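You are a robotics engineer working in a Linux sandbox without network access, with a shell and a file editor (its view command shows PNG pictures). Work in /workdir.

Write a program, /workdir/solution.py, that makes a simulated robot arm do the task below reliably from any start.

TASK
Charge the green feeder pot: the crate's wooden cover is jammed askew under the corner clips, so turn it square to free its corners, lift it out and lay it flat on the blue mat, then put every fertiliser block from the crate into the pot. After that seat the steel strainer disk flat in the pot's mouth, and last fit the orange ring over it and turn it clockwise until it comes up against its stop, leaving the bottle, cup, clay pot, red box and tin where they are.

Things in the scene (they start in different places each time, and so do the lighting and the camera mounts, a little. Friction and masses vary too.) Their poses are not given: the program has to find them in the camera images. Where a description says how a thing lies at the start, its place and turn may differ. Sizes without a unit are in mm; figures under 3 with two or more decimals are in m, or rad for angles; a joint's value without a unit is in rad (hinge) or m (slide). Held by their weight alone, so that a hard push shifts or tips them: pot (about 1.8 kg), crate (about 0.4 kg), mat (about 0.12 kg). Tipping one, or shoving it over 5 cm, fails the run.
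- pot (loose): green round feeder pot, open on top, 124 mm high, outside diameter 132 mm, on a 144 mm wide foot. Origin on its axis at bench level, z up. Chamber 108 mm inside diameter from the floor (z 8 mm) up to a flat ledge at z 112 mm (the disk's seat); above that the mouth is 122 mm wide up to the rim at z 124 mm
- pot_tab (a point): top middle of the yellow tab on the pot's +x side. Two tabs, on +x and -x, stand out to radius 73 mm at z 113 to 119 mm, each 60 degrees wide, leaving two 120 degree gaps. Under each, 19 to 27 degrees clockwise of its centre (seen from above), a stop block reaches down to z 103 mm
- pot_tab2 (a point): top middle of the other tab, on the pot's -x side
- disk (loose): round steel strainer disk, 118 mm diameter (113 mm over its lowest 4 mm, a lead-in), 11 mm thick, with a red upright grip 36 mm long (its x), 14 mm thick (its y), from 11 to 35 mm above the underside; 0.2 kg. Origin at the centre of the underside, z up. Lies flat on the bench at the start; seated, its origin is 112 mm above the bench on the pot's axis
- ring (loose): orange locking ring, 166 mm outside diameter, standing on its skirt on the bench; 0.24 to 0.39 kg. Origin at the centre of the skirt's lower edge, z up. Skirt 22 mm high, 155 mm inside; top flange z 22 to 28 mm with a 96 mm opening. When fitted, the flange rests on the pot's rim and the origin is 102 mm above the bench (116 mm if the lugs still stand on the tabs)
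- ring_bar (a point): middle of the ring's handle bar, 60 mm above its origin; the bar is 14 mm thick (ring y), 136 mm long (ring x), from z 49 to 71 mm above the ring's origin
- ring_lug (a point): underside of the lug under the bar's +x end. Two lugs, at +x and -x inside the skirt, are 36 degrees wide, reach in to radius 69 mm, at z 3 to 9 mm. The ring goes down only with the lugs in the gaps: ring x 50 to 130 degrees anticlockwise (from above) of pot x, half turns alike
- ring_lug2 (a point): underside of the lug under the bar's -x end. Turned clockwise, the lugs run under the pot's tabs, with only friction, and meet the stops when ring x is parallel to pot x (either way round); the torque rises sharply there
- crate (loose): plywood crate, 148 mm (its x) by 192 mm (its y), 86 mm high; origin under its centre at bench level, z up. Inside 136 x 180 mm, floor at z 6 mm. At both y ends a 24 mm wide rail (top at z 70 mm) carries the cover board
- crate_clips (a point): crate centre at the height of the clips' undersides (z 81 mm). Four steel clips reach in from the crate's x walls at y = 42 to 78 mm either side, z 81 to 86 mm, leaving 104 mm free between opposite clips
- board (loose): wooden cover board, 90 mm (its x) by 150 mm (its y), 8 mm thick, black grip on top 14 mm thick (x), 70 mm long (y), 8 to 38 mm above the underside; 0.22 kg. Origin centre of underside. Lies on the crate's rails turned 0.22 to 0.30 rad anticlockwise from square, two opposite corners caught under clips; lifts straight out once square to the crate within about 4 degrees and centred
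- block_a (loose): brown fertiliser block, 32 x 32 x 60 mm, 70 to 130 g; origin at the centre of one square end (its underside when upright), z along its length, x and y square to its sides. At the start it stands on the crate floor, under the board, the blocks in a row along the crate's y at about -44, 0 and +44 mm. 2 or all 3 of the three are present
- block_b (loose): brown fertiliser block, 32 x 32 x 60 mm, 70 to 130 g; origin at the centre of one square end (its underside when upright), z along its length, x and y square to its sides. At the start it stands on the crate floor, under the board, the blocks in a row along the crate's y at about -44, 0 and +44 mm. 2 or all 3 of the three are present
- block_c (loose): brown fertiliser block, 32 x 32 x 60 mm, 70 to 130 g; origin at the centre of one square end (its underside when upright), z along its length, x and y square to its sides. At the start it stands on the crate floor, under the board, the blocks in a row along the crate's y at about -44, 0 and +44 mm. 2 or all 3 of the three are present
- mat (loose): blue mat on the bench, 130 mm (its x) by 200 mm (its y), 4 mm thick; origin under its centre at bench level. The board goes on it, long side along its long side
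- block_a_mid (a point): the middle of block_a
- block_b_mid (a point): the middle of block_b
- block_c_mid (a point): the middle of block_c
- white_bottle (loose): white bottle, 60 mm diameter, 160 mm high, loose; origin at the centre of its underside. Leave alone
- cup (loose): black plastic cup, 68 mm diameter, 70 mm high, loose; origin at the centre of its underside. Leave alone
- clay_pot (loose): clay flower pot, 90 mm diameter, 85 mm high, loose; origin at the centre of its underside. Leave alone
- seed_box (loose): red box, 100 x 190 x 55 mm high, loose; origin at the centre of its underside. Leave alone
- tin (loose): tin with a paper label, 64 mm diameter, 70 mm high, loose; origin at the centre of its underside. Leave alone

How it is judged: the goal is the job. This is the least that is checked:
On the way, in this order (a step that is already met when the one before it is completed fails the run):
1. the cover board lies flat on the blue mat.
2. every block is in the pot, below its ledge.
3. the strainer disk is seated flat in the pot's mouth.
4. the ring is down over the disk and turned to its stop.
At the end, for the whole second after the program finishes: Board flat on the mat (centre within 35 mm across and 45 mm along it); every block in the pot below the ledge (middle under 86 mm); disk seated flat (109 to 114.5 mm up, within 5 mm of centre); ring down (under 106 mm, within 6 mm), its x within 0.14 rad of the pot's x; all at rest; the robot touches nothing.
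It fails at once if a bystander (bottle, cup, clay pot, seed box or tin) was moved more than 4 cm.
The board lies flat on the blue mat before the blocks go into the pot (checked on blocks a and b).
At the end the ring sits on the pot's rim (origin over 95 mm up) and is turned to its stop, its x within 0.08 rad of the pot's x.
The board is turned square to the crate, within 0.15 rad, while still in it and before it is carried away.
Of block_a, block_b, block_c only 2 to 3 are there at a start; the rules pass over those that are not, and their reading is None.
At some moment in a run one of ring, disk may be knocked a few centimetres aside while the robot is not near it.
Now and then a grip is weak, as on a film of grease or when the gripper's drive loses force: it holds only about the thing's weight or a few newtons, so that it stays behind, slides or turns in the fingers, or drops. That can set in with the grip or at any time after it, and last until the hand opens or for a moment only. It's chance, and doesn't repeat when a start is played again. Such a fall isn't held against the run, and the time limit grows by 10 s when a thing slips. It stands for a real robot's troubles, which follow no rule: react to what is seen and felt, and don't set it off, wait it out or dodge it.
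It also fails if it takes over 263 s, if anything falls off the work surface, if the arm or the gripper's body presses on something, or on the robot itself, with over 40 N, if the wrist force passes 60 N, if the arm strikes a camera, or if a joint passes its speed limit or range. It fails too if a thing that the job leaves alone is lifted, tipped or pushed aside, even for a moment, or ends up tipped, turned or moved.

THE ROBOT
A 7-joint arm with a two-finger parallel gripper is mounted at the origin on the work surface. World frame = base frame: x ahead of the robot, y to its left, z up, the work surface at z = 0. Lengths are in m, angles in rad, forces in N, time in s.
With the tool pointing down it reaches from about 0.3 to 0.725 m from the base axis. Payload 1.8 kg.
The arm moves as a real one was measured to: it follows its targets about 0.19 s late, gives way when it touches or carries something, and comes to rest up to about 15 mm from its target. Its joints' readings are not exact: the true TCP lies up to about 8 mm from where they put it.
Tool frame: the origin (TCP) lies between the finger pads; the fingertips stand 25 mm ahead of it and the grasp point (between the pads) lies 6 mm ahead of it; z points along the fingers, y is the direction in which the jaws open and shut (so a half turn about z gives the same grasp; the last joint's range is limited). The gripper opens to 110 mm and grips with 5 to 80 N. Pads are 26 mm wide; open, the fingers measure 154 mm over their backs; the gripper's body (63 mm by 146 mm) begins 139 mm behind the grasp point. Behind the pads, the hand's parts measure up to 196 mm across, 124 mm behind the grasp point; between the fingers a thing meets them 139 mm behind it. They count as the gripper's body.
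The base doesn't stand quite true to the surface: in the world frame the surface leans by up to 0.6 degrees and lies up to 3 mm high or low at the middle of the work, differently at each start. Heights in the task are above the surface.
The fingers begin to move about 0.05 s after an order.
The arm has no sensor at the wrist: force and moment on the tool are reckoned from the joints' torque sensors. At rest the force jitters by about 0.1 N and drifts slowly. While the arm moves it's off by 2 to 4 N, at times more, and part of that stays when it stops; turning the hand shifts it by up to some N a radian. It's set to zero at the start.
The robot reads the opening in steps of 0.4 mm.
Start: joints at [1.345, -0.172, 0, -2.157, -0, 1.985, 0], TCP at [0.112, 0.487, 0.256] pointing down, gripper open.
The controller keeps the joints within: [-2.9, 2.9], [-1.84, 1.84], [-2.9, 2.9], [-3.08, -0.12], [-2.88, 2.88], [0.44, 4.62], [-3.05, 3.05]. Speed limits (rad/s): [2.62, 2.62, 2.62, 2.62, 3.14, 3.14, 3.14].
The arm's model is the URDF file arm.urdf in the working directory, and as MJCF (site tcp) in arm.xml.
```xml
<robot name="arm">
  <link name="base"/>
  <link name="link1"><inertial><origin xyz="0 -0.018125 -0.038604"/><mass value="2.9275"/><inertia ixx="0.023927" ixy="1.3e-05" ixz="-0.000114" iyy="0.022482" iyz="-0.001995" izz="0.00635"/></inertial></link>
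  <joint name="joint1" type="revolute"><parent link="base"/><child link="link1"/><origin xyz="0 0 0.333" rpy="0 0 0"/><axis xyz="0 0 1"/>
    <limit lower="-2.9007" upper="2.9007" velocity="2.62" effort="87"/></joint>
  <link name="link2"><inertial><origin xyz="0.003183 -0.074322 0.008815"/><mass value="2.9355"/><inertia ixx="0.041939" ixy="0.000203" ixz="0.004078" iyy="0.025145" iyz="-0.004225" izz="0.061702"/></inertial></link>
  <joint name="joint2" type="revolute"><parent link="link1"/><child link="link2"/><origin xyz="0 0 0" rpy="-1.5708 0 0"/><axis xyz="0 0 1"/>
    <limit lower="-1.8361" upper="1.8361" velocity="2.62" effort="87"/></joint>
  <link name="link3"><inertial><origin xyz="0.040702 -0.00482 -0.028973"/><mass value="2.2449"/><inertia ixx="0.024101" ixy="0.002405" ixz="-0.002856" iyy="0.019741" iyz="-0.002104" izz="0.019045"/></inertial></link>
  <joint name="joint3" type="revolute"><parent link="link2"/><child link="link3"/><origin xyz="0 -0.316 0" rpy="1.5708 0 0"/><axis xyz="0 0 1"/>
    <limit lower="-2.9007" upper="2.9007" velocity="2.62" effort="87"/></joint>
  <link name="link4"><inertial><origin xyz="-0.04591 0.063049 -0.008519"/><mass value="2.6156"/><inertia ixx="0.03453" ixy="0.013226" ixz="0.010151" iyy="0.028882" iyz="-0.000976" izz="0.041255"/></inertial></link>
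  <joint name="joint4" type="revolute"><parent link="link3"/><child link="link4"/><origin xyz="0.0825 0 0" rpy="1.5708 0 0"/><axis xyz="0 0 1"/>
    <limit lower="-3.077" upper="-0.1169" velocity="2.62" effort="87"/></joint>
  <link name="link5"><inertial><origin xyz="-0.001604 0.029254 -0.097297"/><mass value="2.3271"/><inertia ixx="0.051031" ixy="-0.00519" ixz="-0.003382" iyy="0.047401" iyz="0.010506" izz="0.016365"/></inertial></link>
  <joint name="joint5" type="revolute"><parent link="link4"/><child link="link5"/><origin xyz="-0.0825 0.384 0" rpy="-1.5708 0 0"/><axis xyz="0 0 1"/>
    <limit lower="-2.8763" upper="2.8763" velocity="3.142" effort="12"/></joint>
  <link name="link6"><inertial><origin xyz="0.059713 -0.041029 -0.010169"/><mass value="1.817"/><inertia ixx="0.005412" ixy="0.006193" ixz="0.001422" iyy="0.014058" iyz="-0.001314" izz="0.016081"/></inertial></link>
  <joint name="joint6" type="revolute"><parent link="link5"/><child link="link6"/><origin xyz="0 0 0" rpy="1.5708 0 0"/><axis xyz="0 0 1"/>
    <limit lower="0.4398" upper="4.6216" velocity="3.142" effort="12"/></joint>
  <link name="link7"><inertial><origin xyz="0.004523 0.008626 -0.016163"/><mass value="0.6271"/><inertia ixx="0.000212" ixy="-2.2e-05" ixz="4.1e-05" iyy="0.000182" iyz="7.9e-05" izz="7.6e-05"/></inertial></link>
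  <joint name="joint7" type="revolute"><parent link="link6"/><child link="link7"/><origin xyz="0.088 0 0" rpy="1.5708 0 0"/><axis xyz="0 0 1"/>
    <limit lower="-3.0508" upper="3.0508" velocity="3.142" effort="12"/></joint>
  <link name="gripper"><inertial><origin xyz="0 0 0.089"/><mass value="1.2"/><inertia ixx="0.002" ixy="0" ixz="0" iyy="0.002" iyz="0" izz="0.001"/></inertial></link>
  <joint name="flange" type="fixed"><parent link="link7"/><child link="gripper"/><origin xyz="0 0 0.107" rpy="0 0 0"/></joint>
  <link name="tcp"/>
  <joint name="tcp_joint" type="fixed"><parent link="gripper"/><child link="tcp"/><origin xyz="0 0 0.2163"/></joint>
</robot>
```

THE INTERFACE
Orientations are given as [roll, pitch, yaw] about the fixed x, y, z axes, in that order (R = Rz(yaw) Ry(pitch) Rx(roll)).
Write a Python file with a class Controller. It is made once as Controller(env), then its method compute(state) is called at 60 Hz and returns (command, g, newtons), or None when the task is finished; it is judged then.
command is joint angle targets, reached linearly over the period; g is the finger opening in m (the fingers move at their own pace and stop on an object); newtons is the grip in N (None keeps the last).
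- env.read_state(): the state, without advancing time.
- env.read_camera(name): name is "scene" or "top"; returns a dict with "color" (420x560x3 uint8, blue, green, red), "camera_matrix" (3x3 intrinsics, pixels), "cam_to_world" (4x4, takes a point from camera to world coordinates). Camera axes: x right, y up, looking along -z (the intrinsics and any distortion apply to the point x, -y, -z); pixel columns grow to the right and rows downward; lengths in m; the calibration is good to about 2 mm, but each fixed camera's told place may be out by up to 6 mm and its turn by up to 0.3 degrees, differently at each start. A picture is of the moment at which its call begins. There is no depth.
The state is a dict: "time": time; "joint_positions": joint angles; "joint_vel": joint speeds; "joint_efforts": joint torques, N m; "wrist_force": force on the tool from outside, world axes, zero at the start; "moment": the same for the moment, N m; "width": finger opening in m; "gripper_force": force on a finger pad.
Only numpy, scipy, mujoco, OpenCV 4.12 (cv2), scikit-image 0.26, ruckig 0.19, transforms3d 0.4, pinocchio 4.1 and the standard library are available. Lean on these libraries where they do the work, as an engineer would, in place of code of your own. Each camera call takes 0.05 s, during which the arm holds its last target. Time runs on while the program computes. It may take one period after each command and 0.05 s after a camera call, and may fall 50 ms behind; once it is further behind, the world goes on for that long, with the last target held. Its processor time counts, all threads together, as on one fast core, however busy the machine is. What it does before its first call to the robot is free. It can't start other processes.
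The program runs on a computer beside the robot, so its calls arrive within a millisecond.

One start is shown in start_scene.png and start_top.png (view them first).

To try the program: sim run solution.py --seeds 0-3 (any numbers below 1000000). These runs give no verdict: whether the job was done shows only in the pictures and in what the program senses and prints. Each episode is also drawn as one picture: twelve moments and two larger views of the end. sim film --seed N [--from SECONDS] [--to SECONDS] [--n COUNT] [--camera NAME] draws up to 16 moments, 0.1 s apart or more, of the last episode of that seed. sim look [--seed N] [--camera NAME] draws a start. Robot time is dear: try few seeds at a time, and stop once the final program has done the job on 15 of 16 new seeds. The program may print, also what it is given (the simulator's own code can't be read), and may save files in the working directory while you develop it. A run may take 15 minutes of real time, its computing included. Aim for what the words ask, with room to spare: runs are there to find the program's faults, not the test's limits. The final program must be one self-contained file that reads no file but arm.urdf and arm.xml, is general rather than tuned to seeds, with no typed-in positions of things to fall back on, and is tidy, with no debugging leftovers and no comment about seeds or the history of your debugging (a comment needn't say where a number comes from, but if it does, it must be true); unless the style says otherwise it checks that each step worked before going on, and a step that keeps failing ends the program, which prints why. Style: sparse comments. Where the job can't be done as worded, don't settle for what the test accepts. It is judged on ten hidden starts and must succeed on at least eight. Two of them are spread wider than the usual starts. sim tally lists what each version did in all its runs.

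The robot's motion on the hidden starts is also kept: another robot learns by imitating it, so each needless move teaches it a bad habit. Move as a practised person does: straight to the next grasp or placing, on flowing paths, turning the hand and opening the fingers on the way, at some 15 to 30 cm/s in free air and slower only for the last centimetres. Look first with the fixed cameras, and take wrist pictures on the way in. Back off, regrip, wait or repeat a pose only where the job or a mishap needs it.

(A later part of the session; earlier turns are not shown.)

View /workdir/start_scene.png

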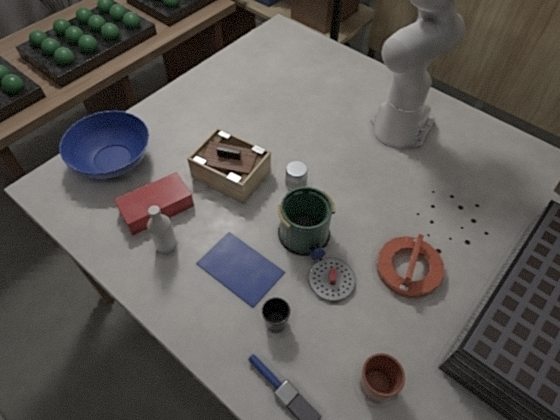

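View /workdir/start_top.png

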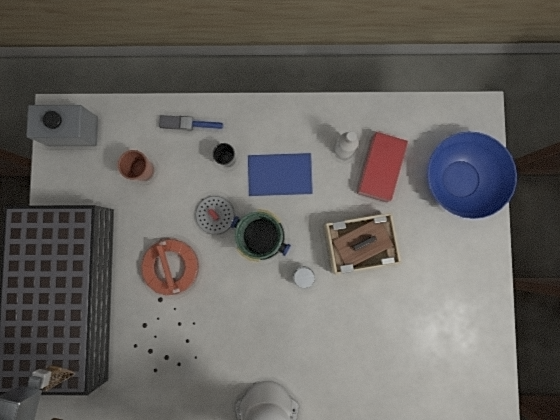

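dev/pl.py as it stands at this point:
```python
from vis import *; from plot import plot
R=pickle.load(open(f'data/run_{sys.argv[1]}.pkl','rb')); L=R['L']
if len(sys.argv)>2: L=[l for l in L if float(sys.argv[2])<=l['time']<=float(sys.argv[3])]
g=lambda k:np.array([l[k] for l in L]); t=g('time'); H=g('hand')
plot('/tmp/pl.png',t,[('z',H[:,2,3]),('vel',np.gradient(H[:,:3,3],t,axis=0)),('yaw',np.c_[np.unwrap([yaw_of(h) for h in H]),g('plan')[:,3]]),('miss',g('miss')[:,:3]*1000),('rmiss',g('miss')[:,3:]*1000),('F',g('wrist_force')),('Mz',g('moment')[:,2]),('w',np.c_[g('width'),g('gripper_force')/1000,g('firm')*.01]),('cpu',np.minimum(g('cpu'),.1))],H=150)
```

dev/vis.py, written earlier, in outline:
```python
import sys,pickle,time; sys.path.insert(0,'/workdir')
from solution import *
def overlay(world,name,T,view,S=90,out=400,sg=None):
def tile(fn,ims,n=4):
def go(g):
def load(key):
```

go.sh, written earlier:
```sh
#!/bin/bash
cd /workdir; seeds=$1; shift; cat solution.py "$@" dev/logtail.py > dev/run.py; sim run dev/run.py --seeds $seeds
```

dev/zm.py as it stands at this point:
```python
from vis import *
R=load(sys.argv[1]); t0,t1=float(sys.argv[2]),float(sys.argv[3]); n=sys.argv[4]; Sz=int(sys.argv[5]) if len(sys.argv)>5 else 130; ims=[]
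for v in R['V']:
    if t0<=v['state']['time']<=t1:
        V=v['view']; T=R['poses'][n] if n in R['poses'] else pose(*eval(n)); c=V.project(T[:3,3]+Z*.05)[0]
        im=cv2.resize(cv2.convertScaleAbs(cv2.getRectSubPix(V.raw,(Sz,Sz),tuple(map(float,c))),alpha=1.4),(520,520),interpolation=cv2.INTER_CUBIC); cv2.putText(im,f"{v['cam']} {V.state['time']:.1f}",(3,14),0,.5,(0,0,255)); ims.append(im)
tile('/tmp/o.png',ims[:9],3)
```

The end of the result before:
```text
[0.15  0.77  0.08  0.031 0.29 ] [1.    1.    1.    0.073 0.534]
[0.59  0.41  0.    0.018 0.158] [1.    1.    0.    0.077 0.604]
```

```bash
cd /workdir && time dev/go.sh 11 dev/pa.py dev/fault.py
```

```text
seed 11: ran (85.03 s, 0.54 s of it while the program computed)
  peaks (forces smoothed over 0.04 s; joint_speed as a share of its limit): {'wrist_N': 6.63, 'joint_speed': 0.63}
  printed:
    [5.0]   pick board True 0.0116 [  0.5  -0.  -15.1]
    [7.2] FAULT ('board', 'z>.13') [ 0.386 -0.327  0.133]
    [7.6] Trying again: the board slipped out of the fingers
    [8.8]   find_nearby board True [ 0.387 -0.327  0.07 ] tilt 0.0
    [10.4]   pick board True 0.0116 [ -0.3  -0.  -15.5]
    [15.1]   set_down board 0.0004 off [ 0.8 -0.2]
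    [15.8]   scan_crate 0:0.104/98[-2. -4.] 1:0.106/49[ 1. -0.] 2:0.003/49[ 1. -1.]
    [17.5]   scan_crate 0:0.095/140[-2. -4.] 1:0.106/49[ 1. -0.] 2:0.003/49[ 1. -1.]
    [19.4]   pick block0 True 0.0299 [ 6.8 -0.  -7.7]
    [20.1]   scan_crate 1:0.105/98[1. 1.] 2:0.003/49[ 3. -1.]
    [20.1] FAULT ('block', 'z>.12') [ 0.355 -0.369  0.132]
    [20.5] Trying again: the block slipped out of the fingers
    [21.6]   find_nearby block0 False
    [24.3]   find_fallen_block block0 True [ 0.397 -0.372  0.022] tilt 1.5708
    [25.1]   scan_crate 1:0.101/140[1. 1.] 2:0.003/49[ 5. -2.]
    [27.1]   pick block1 True 0.0299 [-6.8  0.  -7.6]
    [27.1] Trying again: the grip on the block has gone weak
    [27.9]   release block in-hand fix [-0.   0.   0.2  0.  -0.  -0. ]
    [28.2]   pick block1 True 0.0295 [-6.9  0.  -7.6]
    [28.9]   scan_crate 2:0.000/98[ 4. -2.]
    [30.0]   see block1 False
    [30.0]   see block1 False
    [30.3] FAULT ('block', 'pot<.05 and z>.18') [ 0.475 -0.065  0.212]
    [30.7] Trying again: the block slipped out of the fingers
    [37.1] Trying again: the block was hemmed in and had to be dragged clear
    [38.1]   find_nearby block0 True [ 0.394 -0.322  0.022] tilt 1.5708
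    [38.3]   scan_crate 2:0.000/98[ 5. -0.]
    [40.9]   pick block0 True 0.0295 [-0.2 -0.   4.9]
    [41.7]   scan_crate 2:0.002/147[ 5. -0.]
    [42.7]   see block0 False
    [42.7]   see block0 False
    [44.7]   release block in-hand fix [-0.  -0.   0.1  0.  -0.   0. ]
    [44.9]   scan_crate 2:0.003/245[ 6. -2.]
    [45.0]   confirm disk False
    [45.1]   find_on_bench disk True [0.656 0.31  0.   ] tilt 0.0
    [45.1] The disk has been moved
    [46.2]   see finger0 False
    [48.3]   pick disk True 0.0108 [ -0.3   0.  -16.6]
    [50.8] FAULT ('disk', 'pot<.03') [0.485 0.007 0.18 ]
    [51.2] Trying again: the disk slipped out of the fingers
    [52.2]   find_nearby disk True [ 0.469 -0.019  0.112] tilt 0.0
    [53.3]   see finger0 False
    [53.4]   confirm pot False
    [55.2]   pick ring True 0.0101 [ -0.6  -0.  -52.3]
    [57.6] FAULT ('ring', 'pot<.03') [0.466 0.01  0.181]
    [58.0] Trying again: the ring slipped out of the fingers
    [59.0]   find_nearby ring True [ 0.469 -0.015  0.102] tilt 0.0
    [60.1]   pick ring True 0.0105 [ -0.3   0.  -53.7]
    [64.0] The pot has turned along with the ring
    [64.0]   turn_ring 0.7204
    [64.6] Trying again: the ring is not down and at its stop
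    [65.7]   find_nearby ring True [ 0.47  -0.019  0.102] tilt 0.0
    [66.8]   pick ring True 0.0105 [ -0.   -0.  -53.8]
    [70.2] The pot has turned along with the ring
    [70.2]   turn_ring 0.6392
    [70.7] Trying again: the ring is not down and at its stop
    [73.9]   confirm pot False
    [76.2]   find_fallen ring True [ 0.471 -0.017  0.102] tilt 0.0
    [79.3]   pick ring True 0.0105 [  1.5  -0.  -52.5]
    [82.6]   turn_ring -0.1126
    [83.6] Done: cover on the mat, 2 blocks in the pot, disk seated, ring at its stop
    [83.6] log 476659
seed 11 drawn, picture: /workdir/pics/film_43_11.png
1 run

real	5m35.452s
user	0m0.062s
sys	0m0.036s
```

```bash
cd /workdir && cp data/run_476659.pkl data/run_11b.pkl; python dev/pl.py 11b 58 84; cat > dev/pr.py <<'E'
from vis import *
R=load(sys.argv[1]); ims=[]; w=World()
for v in R['V']:
    t=v['state']['time']
    if (t<1 or float(sys.argv[2])<t<float(sys.argv[3])) and (v['cam']=='scene' or len(sys.argv)>4):
        if v['eye']: e=restore(w,v); P=v['poses']['pot']
        else:
            restore(w,R['V'][2]); P=R['V'][2]['poses']['pot']
        V=v['view']; sc,T=go(search(w,'pot',spun(P,step=.02),[V],np.zeros((1,3)))); T,sh=go(refine(w,'pot',T,[V]))
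        im=overlay(w,'pot',P,V,100,380); cv2.putText(im,f"{t:.1f} belief {nearest(yaw_of(P),0):.2f} seen {nearest(yaw_of(T),0):.2f} {sc:.2f} {sh:.2f} d{apart(T,P)*1000:.1f}",(3,14),0,.45,(0,0,255)); ims.append(im)
tile('/tmp/o.png',ims[:20],5)
E
python dev/pr.py 11b 52 84
```

View /tmp/o.png

View /tmp/pl.png

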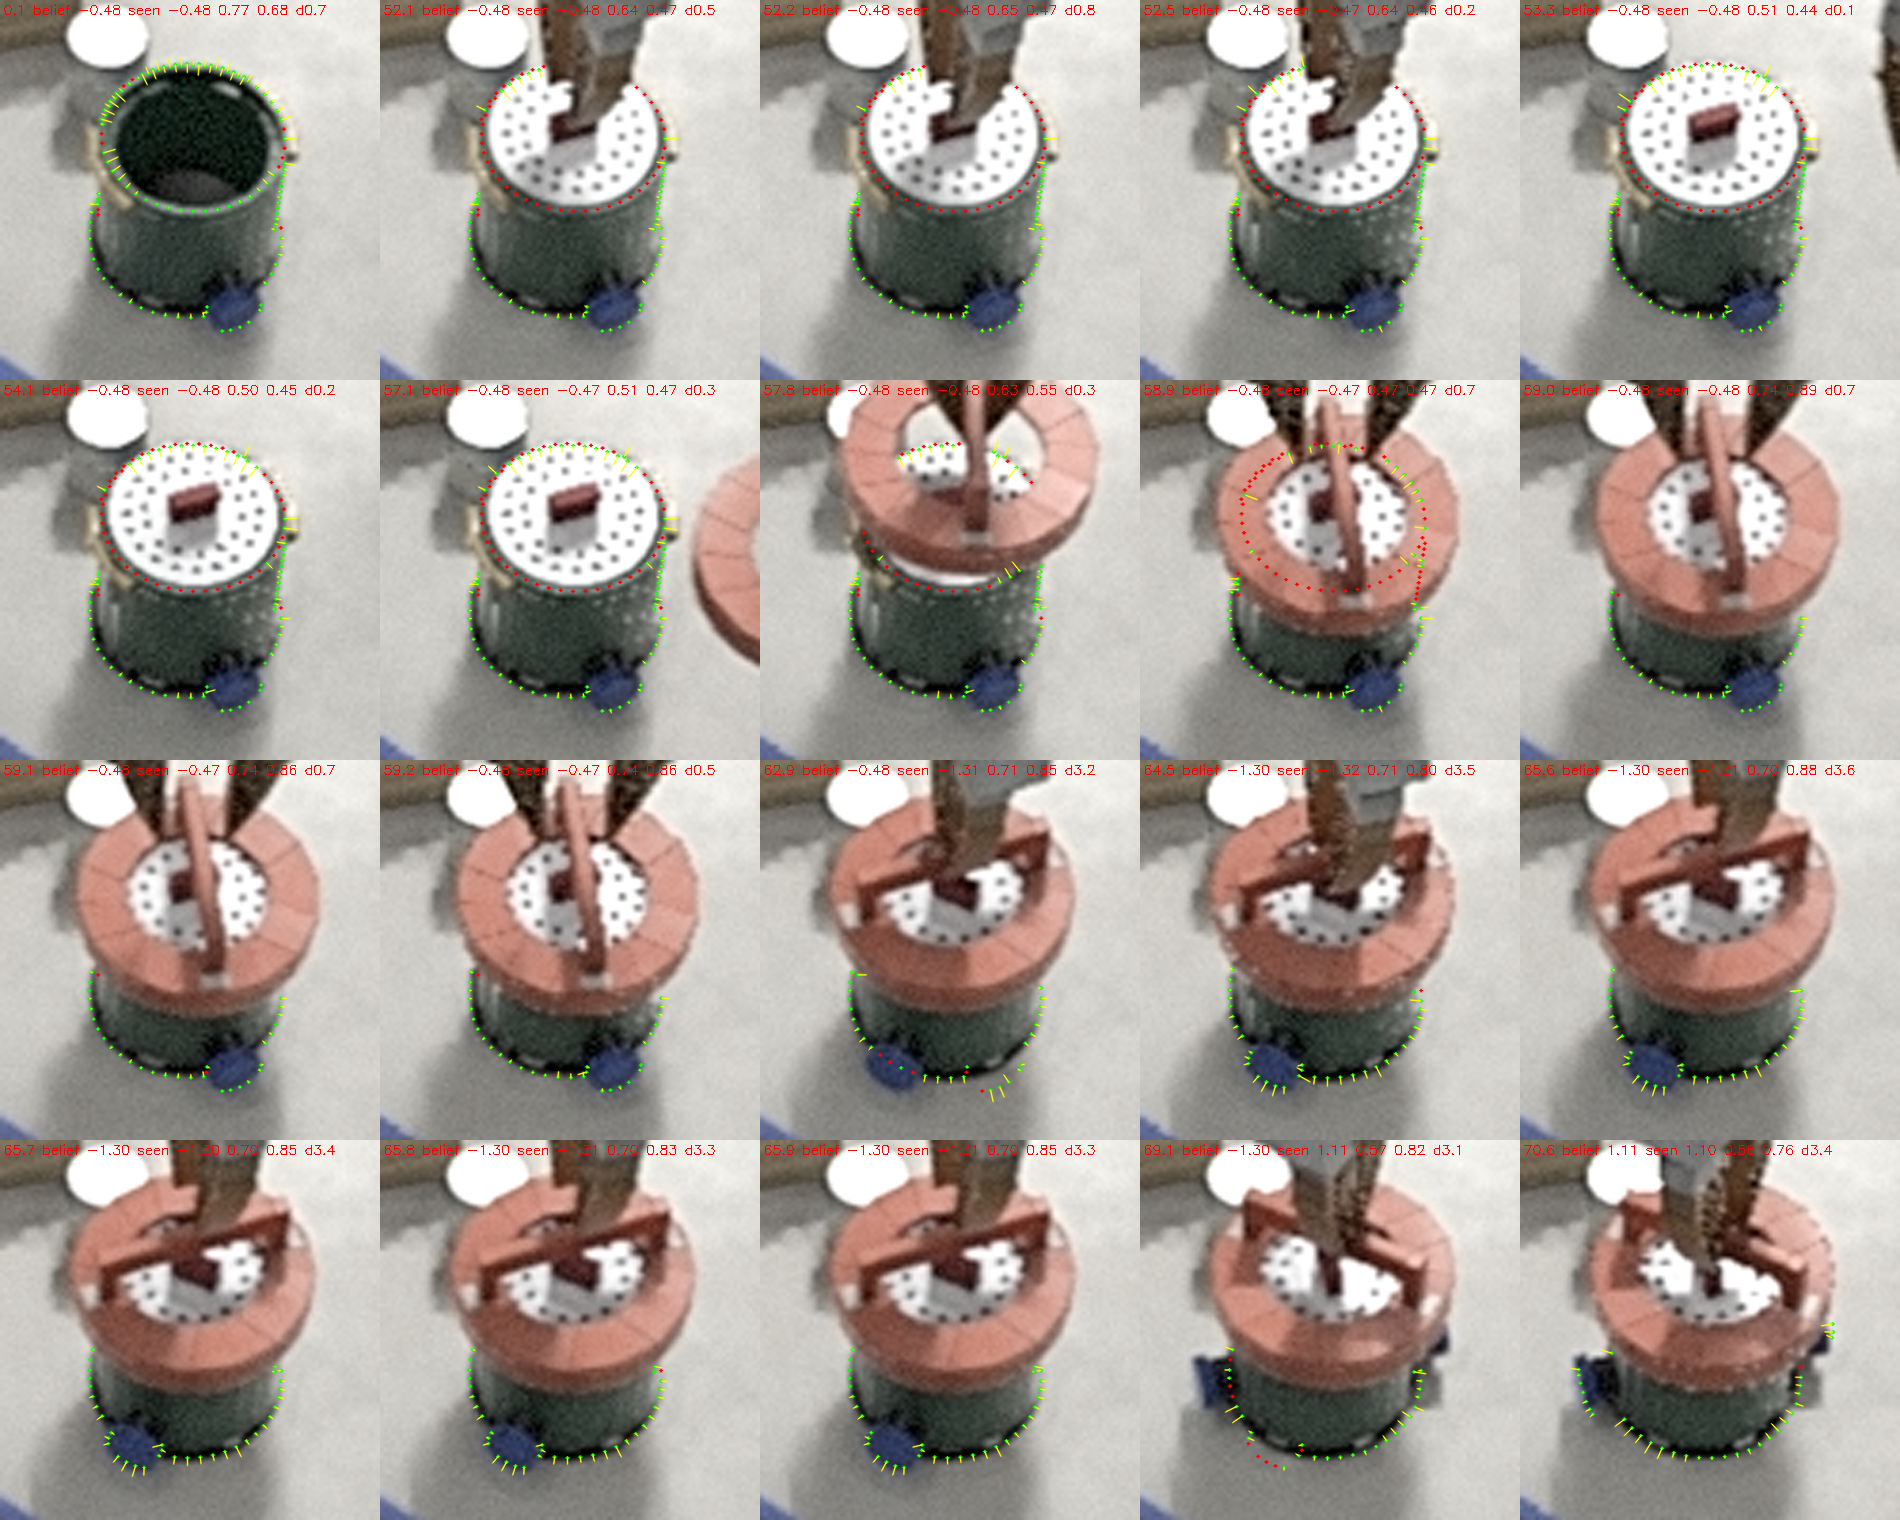

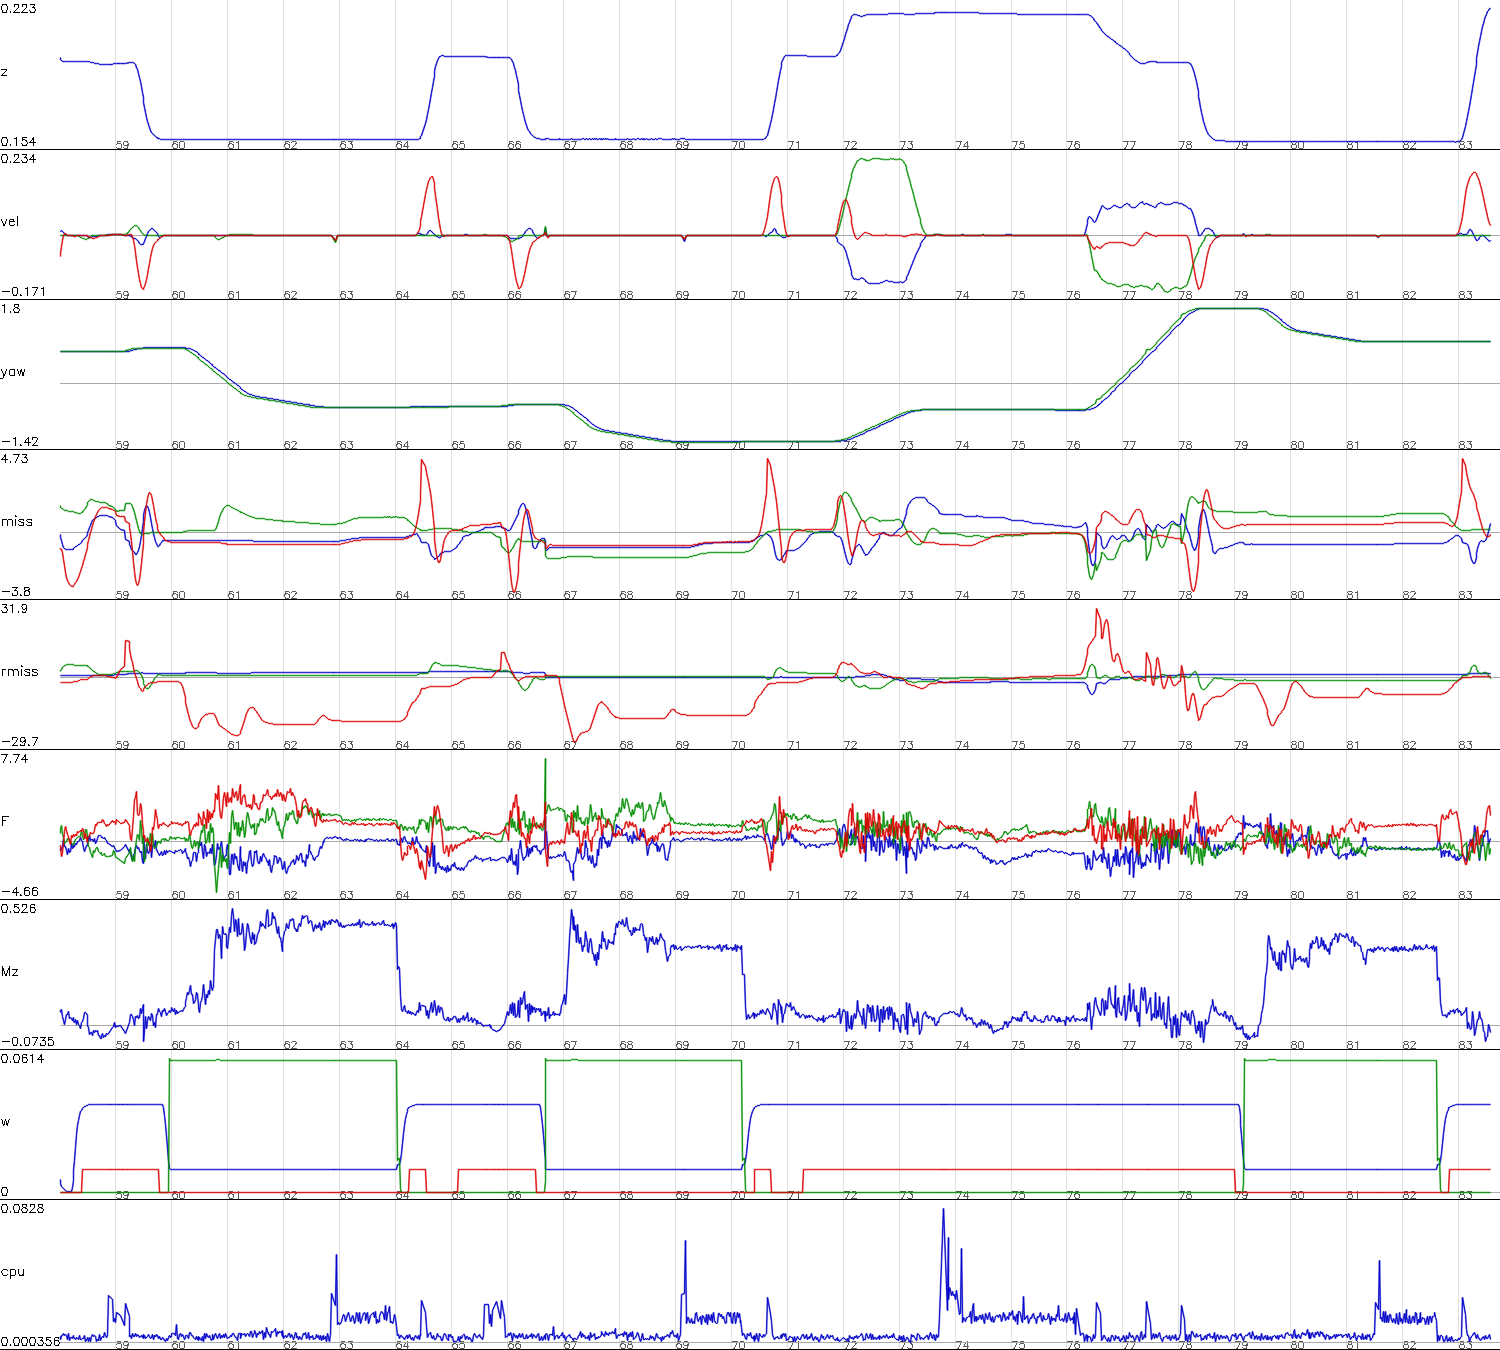

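```bash
cd /workdir && cat > dev/pr2.py <<'E'
from vis import *
R=load('11b'); w=World(); ims=[]
def crop(v,P,z=.08,S=80):
    V=v['view']; c=V.project(P[:3,3]+Z*z)[0]; im=cv2.resize(cv2.convertScaleAbs(cv2.getRectSubPix(V.raw,(S,S),tuple(map(float,c))),alpha=1.1 if z>.09 else 2),(480,480),interpolation=cv2.INTER_CUBIC); cv2.putText(im,f"{v['cam']} {V.state['time']:.1f}",(3,14),0,.5,(0,0,255)); return im
P=R['V'][2]['poses']['pot']
for v in R['V']:
    t=v['state']['time']
    if 37<t<38.2 or 45.5<t<50.9: ims.append(crop(v,P))
    if 53<t<54.5:
        restore(w,v); D=v['poses']['disk']; T=pose(*P[:2,3],.112,yaw_of(D))
        for _ in range(2): T,sh=go(refine(w,'disk',T,[v['view']],np.array([1,1,10,100,100,300])*MM))
        print(t,'disk',(T-P)[:3,3]*1000,T[:2,2],sh); ims.append(crop(v,P,.11))
V=[v for v in R['V'] if 73<v['state']['time']<74.5][:2]; restore(w,V[1]); vs=[v['view'] for v in V]
T=R['V'][[id(v) for v in R['V']].index(id(V[1]))+1]['poses']['ring']
for _ in range(3): T,sh=go(refine(w,'ring',T,vs,FREE))
print('ring',(T-P)[:3,3]*1000,T[:2,2],sh); ims+=[crop(v,P,.11,100) for v in V]
tile('/tmp/o.png',ims[:12],4)
E
python dev/pr2.py; sim film --seed 11 --from 44 --to 53 --n 16 --camera top
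```

View /tmp/o.png

```text
53.2583 disk [  0.343  -0.699 119.009] [0.076 0.067] 0.9577464788732394
54.075 disk [  0.352  -0.698 119.021] [0.075 0.068] 0.9577464788732394
ring [ -0.815  -0.096 103.972] [ 0.016 -0.029] 0.904891304347826
picture: /workdir/pics/part_2_11.png
```

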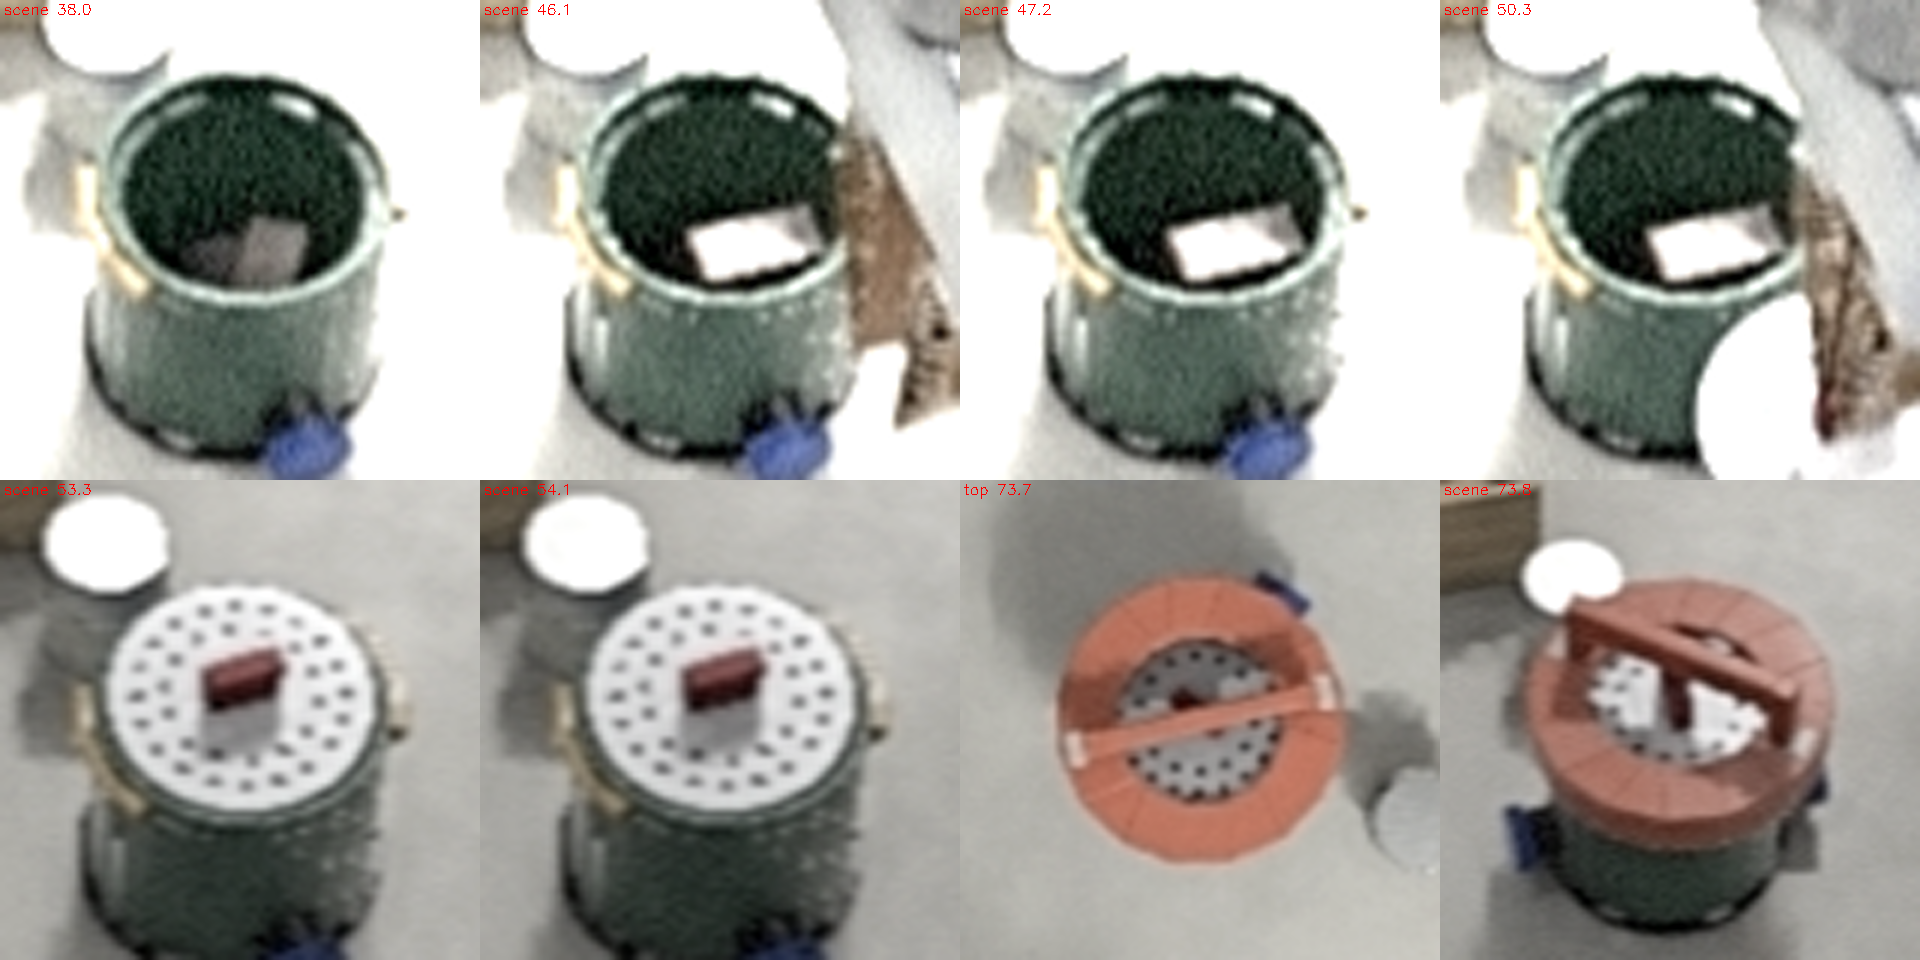

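```bash
cd /workdir && cat > dev/pr3.py <<'E'
from vis import *
w=World()
SP=np.array([1,1,10,100,100,300])*MM
for key in sys.argv[1:]:
    R=load(key); P=R['V'][2]['poses']['pot']; n=0; print(key)
    for i,v in enumerate(R['V'][2:],2):
        t=v['state']['time']; nx=R['V'][i+1]['poses'] if i+1<len(R['V']) else R['poses']
        if v['cam']!='scene' or v['eye'][2]: continue
        for name,h in(('disk',.112),('ring',.102)):
            if abs(nx[name][2,3]-h)<.003 and (name=='ring' or (nx['ring'][2,3]<.01 and n<3)):
                restore(w,v); T=pose(*P[:2,3],h,yaw_of(nx[name])); n+=1
                for _ in range(2): T,sh=go(refine(w,name,T,[v['view']],SP))
                s=f"  {t:.1f} {name} {((T-P)[:3,3]*1000).round(1)} tilt {tilt_of(T):.3f} share {sh:.2f} n {count_marks(sight(w,name,T,[v['view']],True))}"
                if name=='ring':
                    sc,Q=go(search(w,'pot',spun(P,step=.06),[v['view']],np.zeros((1,3)))); Q,sh=go(refine(w,'pot',Q,[v['view']])); k=sum(len(x.local) for x in sight(w,'pot',Q,[v['view']],True) if x.marks.part=='spigot')
                    s+=f" | pot turned {nearest(yaw_of(Q)-yaw_of(P),0):.3f} moved {apart(P,Q)*1000:.1f} sc {sc:.2f} {sh:.2f} spig {k} left {nearest(yaw_of(T)-yaw_of(Q),1):.3f}"
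                print(s)
    L=[l for l in R['L'][-420:] if l['g']==0 and l['firm']==0]; print('  Mz',np.array([np.mean([l['moment'][2] for l in L[k:k+8]]) for k in range(0,len(L),8)]).round(2))
E
python dev/pr3.py 465858 484414 494268 474283 474609 449272 474578 493318 11b
```

View /workdir/pics/film_43_11.png

```text
465858
  32.7 disk [  0.5  -0.8 111.8] tilt 0.011 share 0.93 n 56
  33.5 disk [  0.5  -0.8 111.5] tilt 0.009 share 0.96 n 66
  Mz [-0.11 -0.14 -0.07  0.01 -0.02 -0.01 -0.07 -0.1  -0.03 -0.01 -0.06 -0.12 -0.12 -0.08  0.04  0.03 -0.02 -0.14  0.02  0.08  0.2   0.22  0.16  0.16]
484414
  30.8 disk [  0.3  -0.3 111.2] tilt 0.009 share 0.90 n 46
  30.9 disk [  0.4  -0.4 110.9] tilt 0.005 share 0.89 n 48
  31.1 disk [  0.3  -0.3 111.3] tilt 0.014 share 0.95 n 60
  40.7 ring [ -0.3   0.  100.8] tilt 0.007 share 0.77 n 167 | pot turned -0.032 moved 0.7 sc 0.75 0.86 spig 8 left -0.020
  Mz [ 0.04  0.04  0.06  0.04  0.03  0.01  0.03  0.03  0.   -0.01  0.02  0.01 -0.01 -0.04 -0.03  0.18  0.18]
494268
  45.6 disk [  0.2  -0.4 112.4] tilt 0.008 share 0.91 n 50
  45.7 disk [  0.2  -0.3 112.3] tilt 0.010 share 0.91 n 52
  46.5 disk [  0.2  -0.3 112.3] tilt 0.006 share 0.96 n 66
  55.7 ring [  0.2  -0.9 101.9] tilt 0.025 share 0.81 n 175 | pot turned -0.119 moved 0.5 sc 0.68 0.86 spig 8 left -0.004
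  Mz [ 0.    0.05  0.09  0.09  0.07  0.01  0.05 -0.02 -0.09 -0.14 -0.15 -0.15 -0.2  -0.15 -0.14  0.05 -0.02  0.02 -0.01 -0.02 -0.02]
474283
  29.6 disk [  0.4  -0.5 111.4] tilt 0.006 share 0.95 n 52
  29.7 disk [  0.4  -0.6 111.4] tilt 0.007 share 0.95 n 52
  30.2 disk [  0.4  -0.6 111.4] tilt 0.007 share 0.95 n 58
  38.7 ring [ -0.6   0.5 105.5] tilt 0.007 share 0.80 n 227 | pot turned -0.008 moved 1.0 sc 0.74 0.89 spig 8 left 1.240
  40.9 ring [ -0.7   0.4 105.4] tilt 0.010 share 0.79 n 227 | pot turned -0.006 moved 1.0 sc 0.74 0.89 spig 8 left 1.237
  41.7 ring [ -0.4   0.  104.8] tilt 0.020 share 0.84 n 228 | pot turned -0.003 moved 1.0 sc 0.74 0.89 spig 8 left 1.233
  42.2 ring [ -0.4   0.6 105.5] tilt 0.010 share 0.71 n 206 | pot turned -0.008 moved 1.0 sc 0.74 0.89 spig 8 left -0.150
  46.3 ring [ -1.    1.4 101.9] tilt 0.011 share 0.79 n 168 | pot turned -0.058 moved 1.1 sc 0.74 0.88 spig 8 left 0.017
  Mz [ 0.22  0.22  0.2   0.23  0.18  0.32  0.24  0.14  0.09 -0.05 -0.12 -0.17 -0.4  -0.39 -0.28 -0.26 -0.35 -0.2   0.03 -0.14 -0.19 -0.25]
474609
  37.0 disk [  0.8  -0.9 111.4] tilt 0.006 share 0.90 n 56
  37.1 disk [  0.8  -0.9 111.5] tilt 0.011 share 0.90 n 56
  37.7 disk [  0.9  -1.1 111.4] tilt 0.003 share 0.94 n 60
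  47.7 ring [  0.5  -0.8 100.5] tilt 0.006 share 0.79 n 172 | pot turned -0.023 moved 0.3 sc 0.67 0.81 spig 8 left 0.024
  Mz [-0.03  0.04  0.17  0.08 -0.05  0.15  0.11  0.25  0.28  0.17  0.5   0.52  0.49  0.46  0.5   0.68  0.92  0.88]
449272
  34.6 disk [  0.4  -0.6 110.8] tilt 0.008 share 0.84 n 52
  34.7 disk [  0.5  -0.6 111.6] tilt 0.015 share 0.89 n 52
  35.5 disk [  0.4  -0.6 111.6] tilt 0.016 share 0.95 n 54
  43.8 ring [  0.4  -0.2 102.5] tilt 0.007 share 0.83 n 165 | pot turned -0.057 moved 0.8 sc 0.75 0.88 spig 8 left 0.038
  Mz [-0.03  0.01  0.06  0.01  0.1   0.11  0.12  0.03  0.01  0.02 -0.02 -0.03 -0.01 -0.03 -0.05 -0.08 -0.08  0.03  0.27  0.23]
474578
  49.3 disk [  0.   -0.1 117.7] tilt 0.121 share 0.44 n 42
  49.4 disk [ -0.   -0.1 118.2] tilt 0.093 share 0.41 n 46
  49.7 disk [  0.1  -0.2 117.5] tilt 0.123 share 0.49 n 54
  60.8 ring [ 1.9 -2.8 91.4] tilt 0.100 share 0.72 n 149 | pot turned 1.152 moved 10.8 sc 0.10 0.30 spig 8 left 1.941
  Mz [ 0.34  0.3   0.17  0.03  0.04  0.   -0.01 -0.06 -0.14 -0.22 -0.25 -0.29 -0.24 -0.19 -0.21 -0.24 -0.28 -0.12 -0.08 -0.19]
493318
  36.3 disk [  0.4  -0.5 111.9] tilt 0.012 share 0.88 n 48
  36.4 disk [  0.5  -0.6 111.9] tilt 0.002 share 0.91 n 50
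  37.1 disk [  0.6  -0.7 111.7] tilt 0.001 share 0.96 n 66
  45.8 ring [-0.1 -0.2 99. ] tilt 0.008 share 0.84 n 169 | pot turned -0.121 moved 0.5 sc 0.66 0.62 spig 6 left 0.097
  Mz [0.14 0.12 0.13 0.08 0.12 0.12 0.14 0.19 0.19 0.25 0.26 0.32 0.25 0.27 0.2  0.3  0.54 0.65]
11b
  52.1 disk [  0.3  -0.6 118.9] tilt 0.097 share 0.93 n 56
  52.2 disk [  0.3  -0.6 119. ] tilt 0.098 share 0.93 n 56
  52.5 disk [  0.3  -0.6 118.9] tilt 0.097 share 0.95 n 54
  58.9 ring [ -2.    2.1 104.5] tilt 0.060 share 0.80 n 218 | pot turned 0.001 moved 0.5 sc 0.74 0.86 spig 8 left 1.321
  59.0 ring [ -1.9   2.3 104.3] tilt 0.053 share 0.81 n 219 | pot turned 0.001 moved 0.7 sc 0.74 0.89 spig 8 left 1.320
  59.1 ring [ -2.    2.3 104. ] tilt 0.051 share 0.81 n 219 | pot turned 0.006 moved 0.7 sc 0.74 0.86 spig 8 left 1.318
  59.2 ring [ -2.1   2.  104.6] tilt 0.066 share 0.79 n 218 | pot turned 0.005 moved 0.5 sc 0.74 0.86 spig 8 left 1.313
  64.5 ring [ -0.1   0.1 105.8] tilt 0.053 share 0.77 n 185 | pot turned -0.842 moved 3.6 sc 0.70 0.83 spig 9 left 0.781
  65.6 ring [ -0.8   0.1 106.1] tilt 0.068 share 0.84 n 201 | pot turned -0.835 moved 3.6 sc 0.70 0.88 spig 9 left 0.790
  65.7 ring [ -0.7   0.1 106. ] tilt 0.068 share 0.84 n 201 | pot turned -0.827 moved 3.4 sc 0.70 0.85 spig 10 left 0.784
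  65.8 ring [ -0.7   0.1 106.4] tilt 0.070 share 0.86 n 201 | pot turned -0.833 moved 3.3 sc 0.70 0.83 spig 9 left 0.784
  65.9 ring [ -0.7   0.1 106.1] tilt 0.066 share 0.87 n 201 | pot turned -0.836 moved 3.3 sc 0.70 0.85 spig 9 left 0.790
  70.6 ring [ -0.2   0.2 105.3] tilt 0.013 share 0.85 n 181 | pot turned -1.562 moved 3.4 sc 0.57 0.76 spig 10 left 0.724
  73.8 ring [ -0.3   0.4 105.1] tilt 0.022 share 0.89 n 217 | pot turned -1.560 moved 3.3 sc 0.55 0.84 spig 9 left 0.709
  76.2 ring [ -0.4   0.4 105. ] tilt 0.023 share 0.89 n 218 | pot turned -1.559 moved 3.4 sc 0.55 0.84 spig 9 left 0.707
  76.5 ring [ -0.4   0.3 105. ] tilt 0.026 share 0.88 n 218 | pot turned -1.565 moved 3.5 sc 0.55 0.74 spig 10 left 0.710
  77.4 ring [ -0.4   0.2 104.8] tilt 0.022 share 0.91 n 218 | pot turned -1.569 moved 3.5 sc 0.56 0.71 spig 10 left 0.714
  78.0 ring [ -0.3   0.  104.3] tilt 0.015 share 0.86 n 202 | pot turned 1.566 moved 3.8 sc 0.57 0.77 spig 10 left 0.728
  83.1 ring [  0.1   0.  103. ] tilt 0.061 share 0.78 n 175 | pot turned 1.543 moved 6.6 sc 0.38 0.65 spig 9 left -0.035
  Mz [-0.01 -0.04 -0.05  0.04  0.32  0.29  0.3   0.31  0.3   0.29  0.37  0.37  0.35  0.39  0.4   0.39  0.36  0.31  0.34  0.34  0.34  0.34  0.34  0.35  0.35  0.35  0.34]
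```

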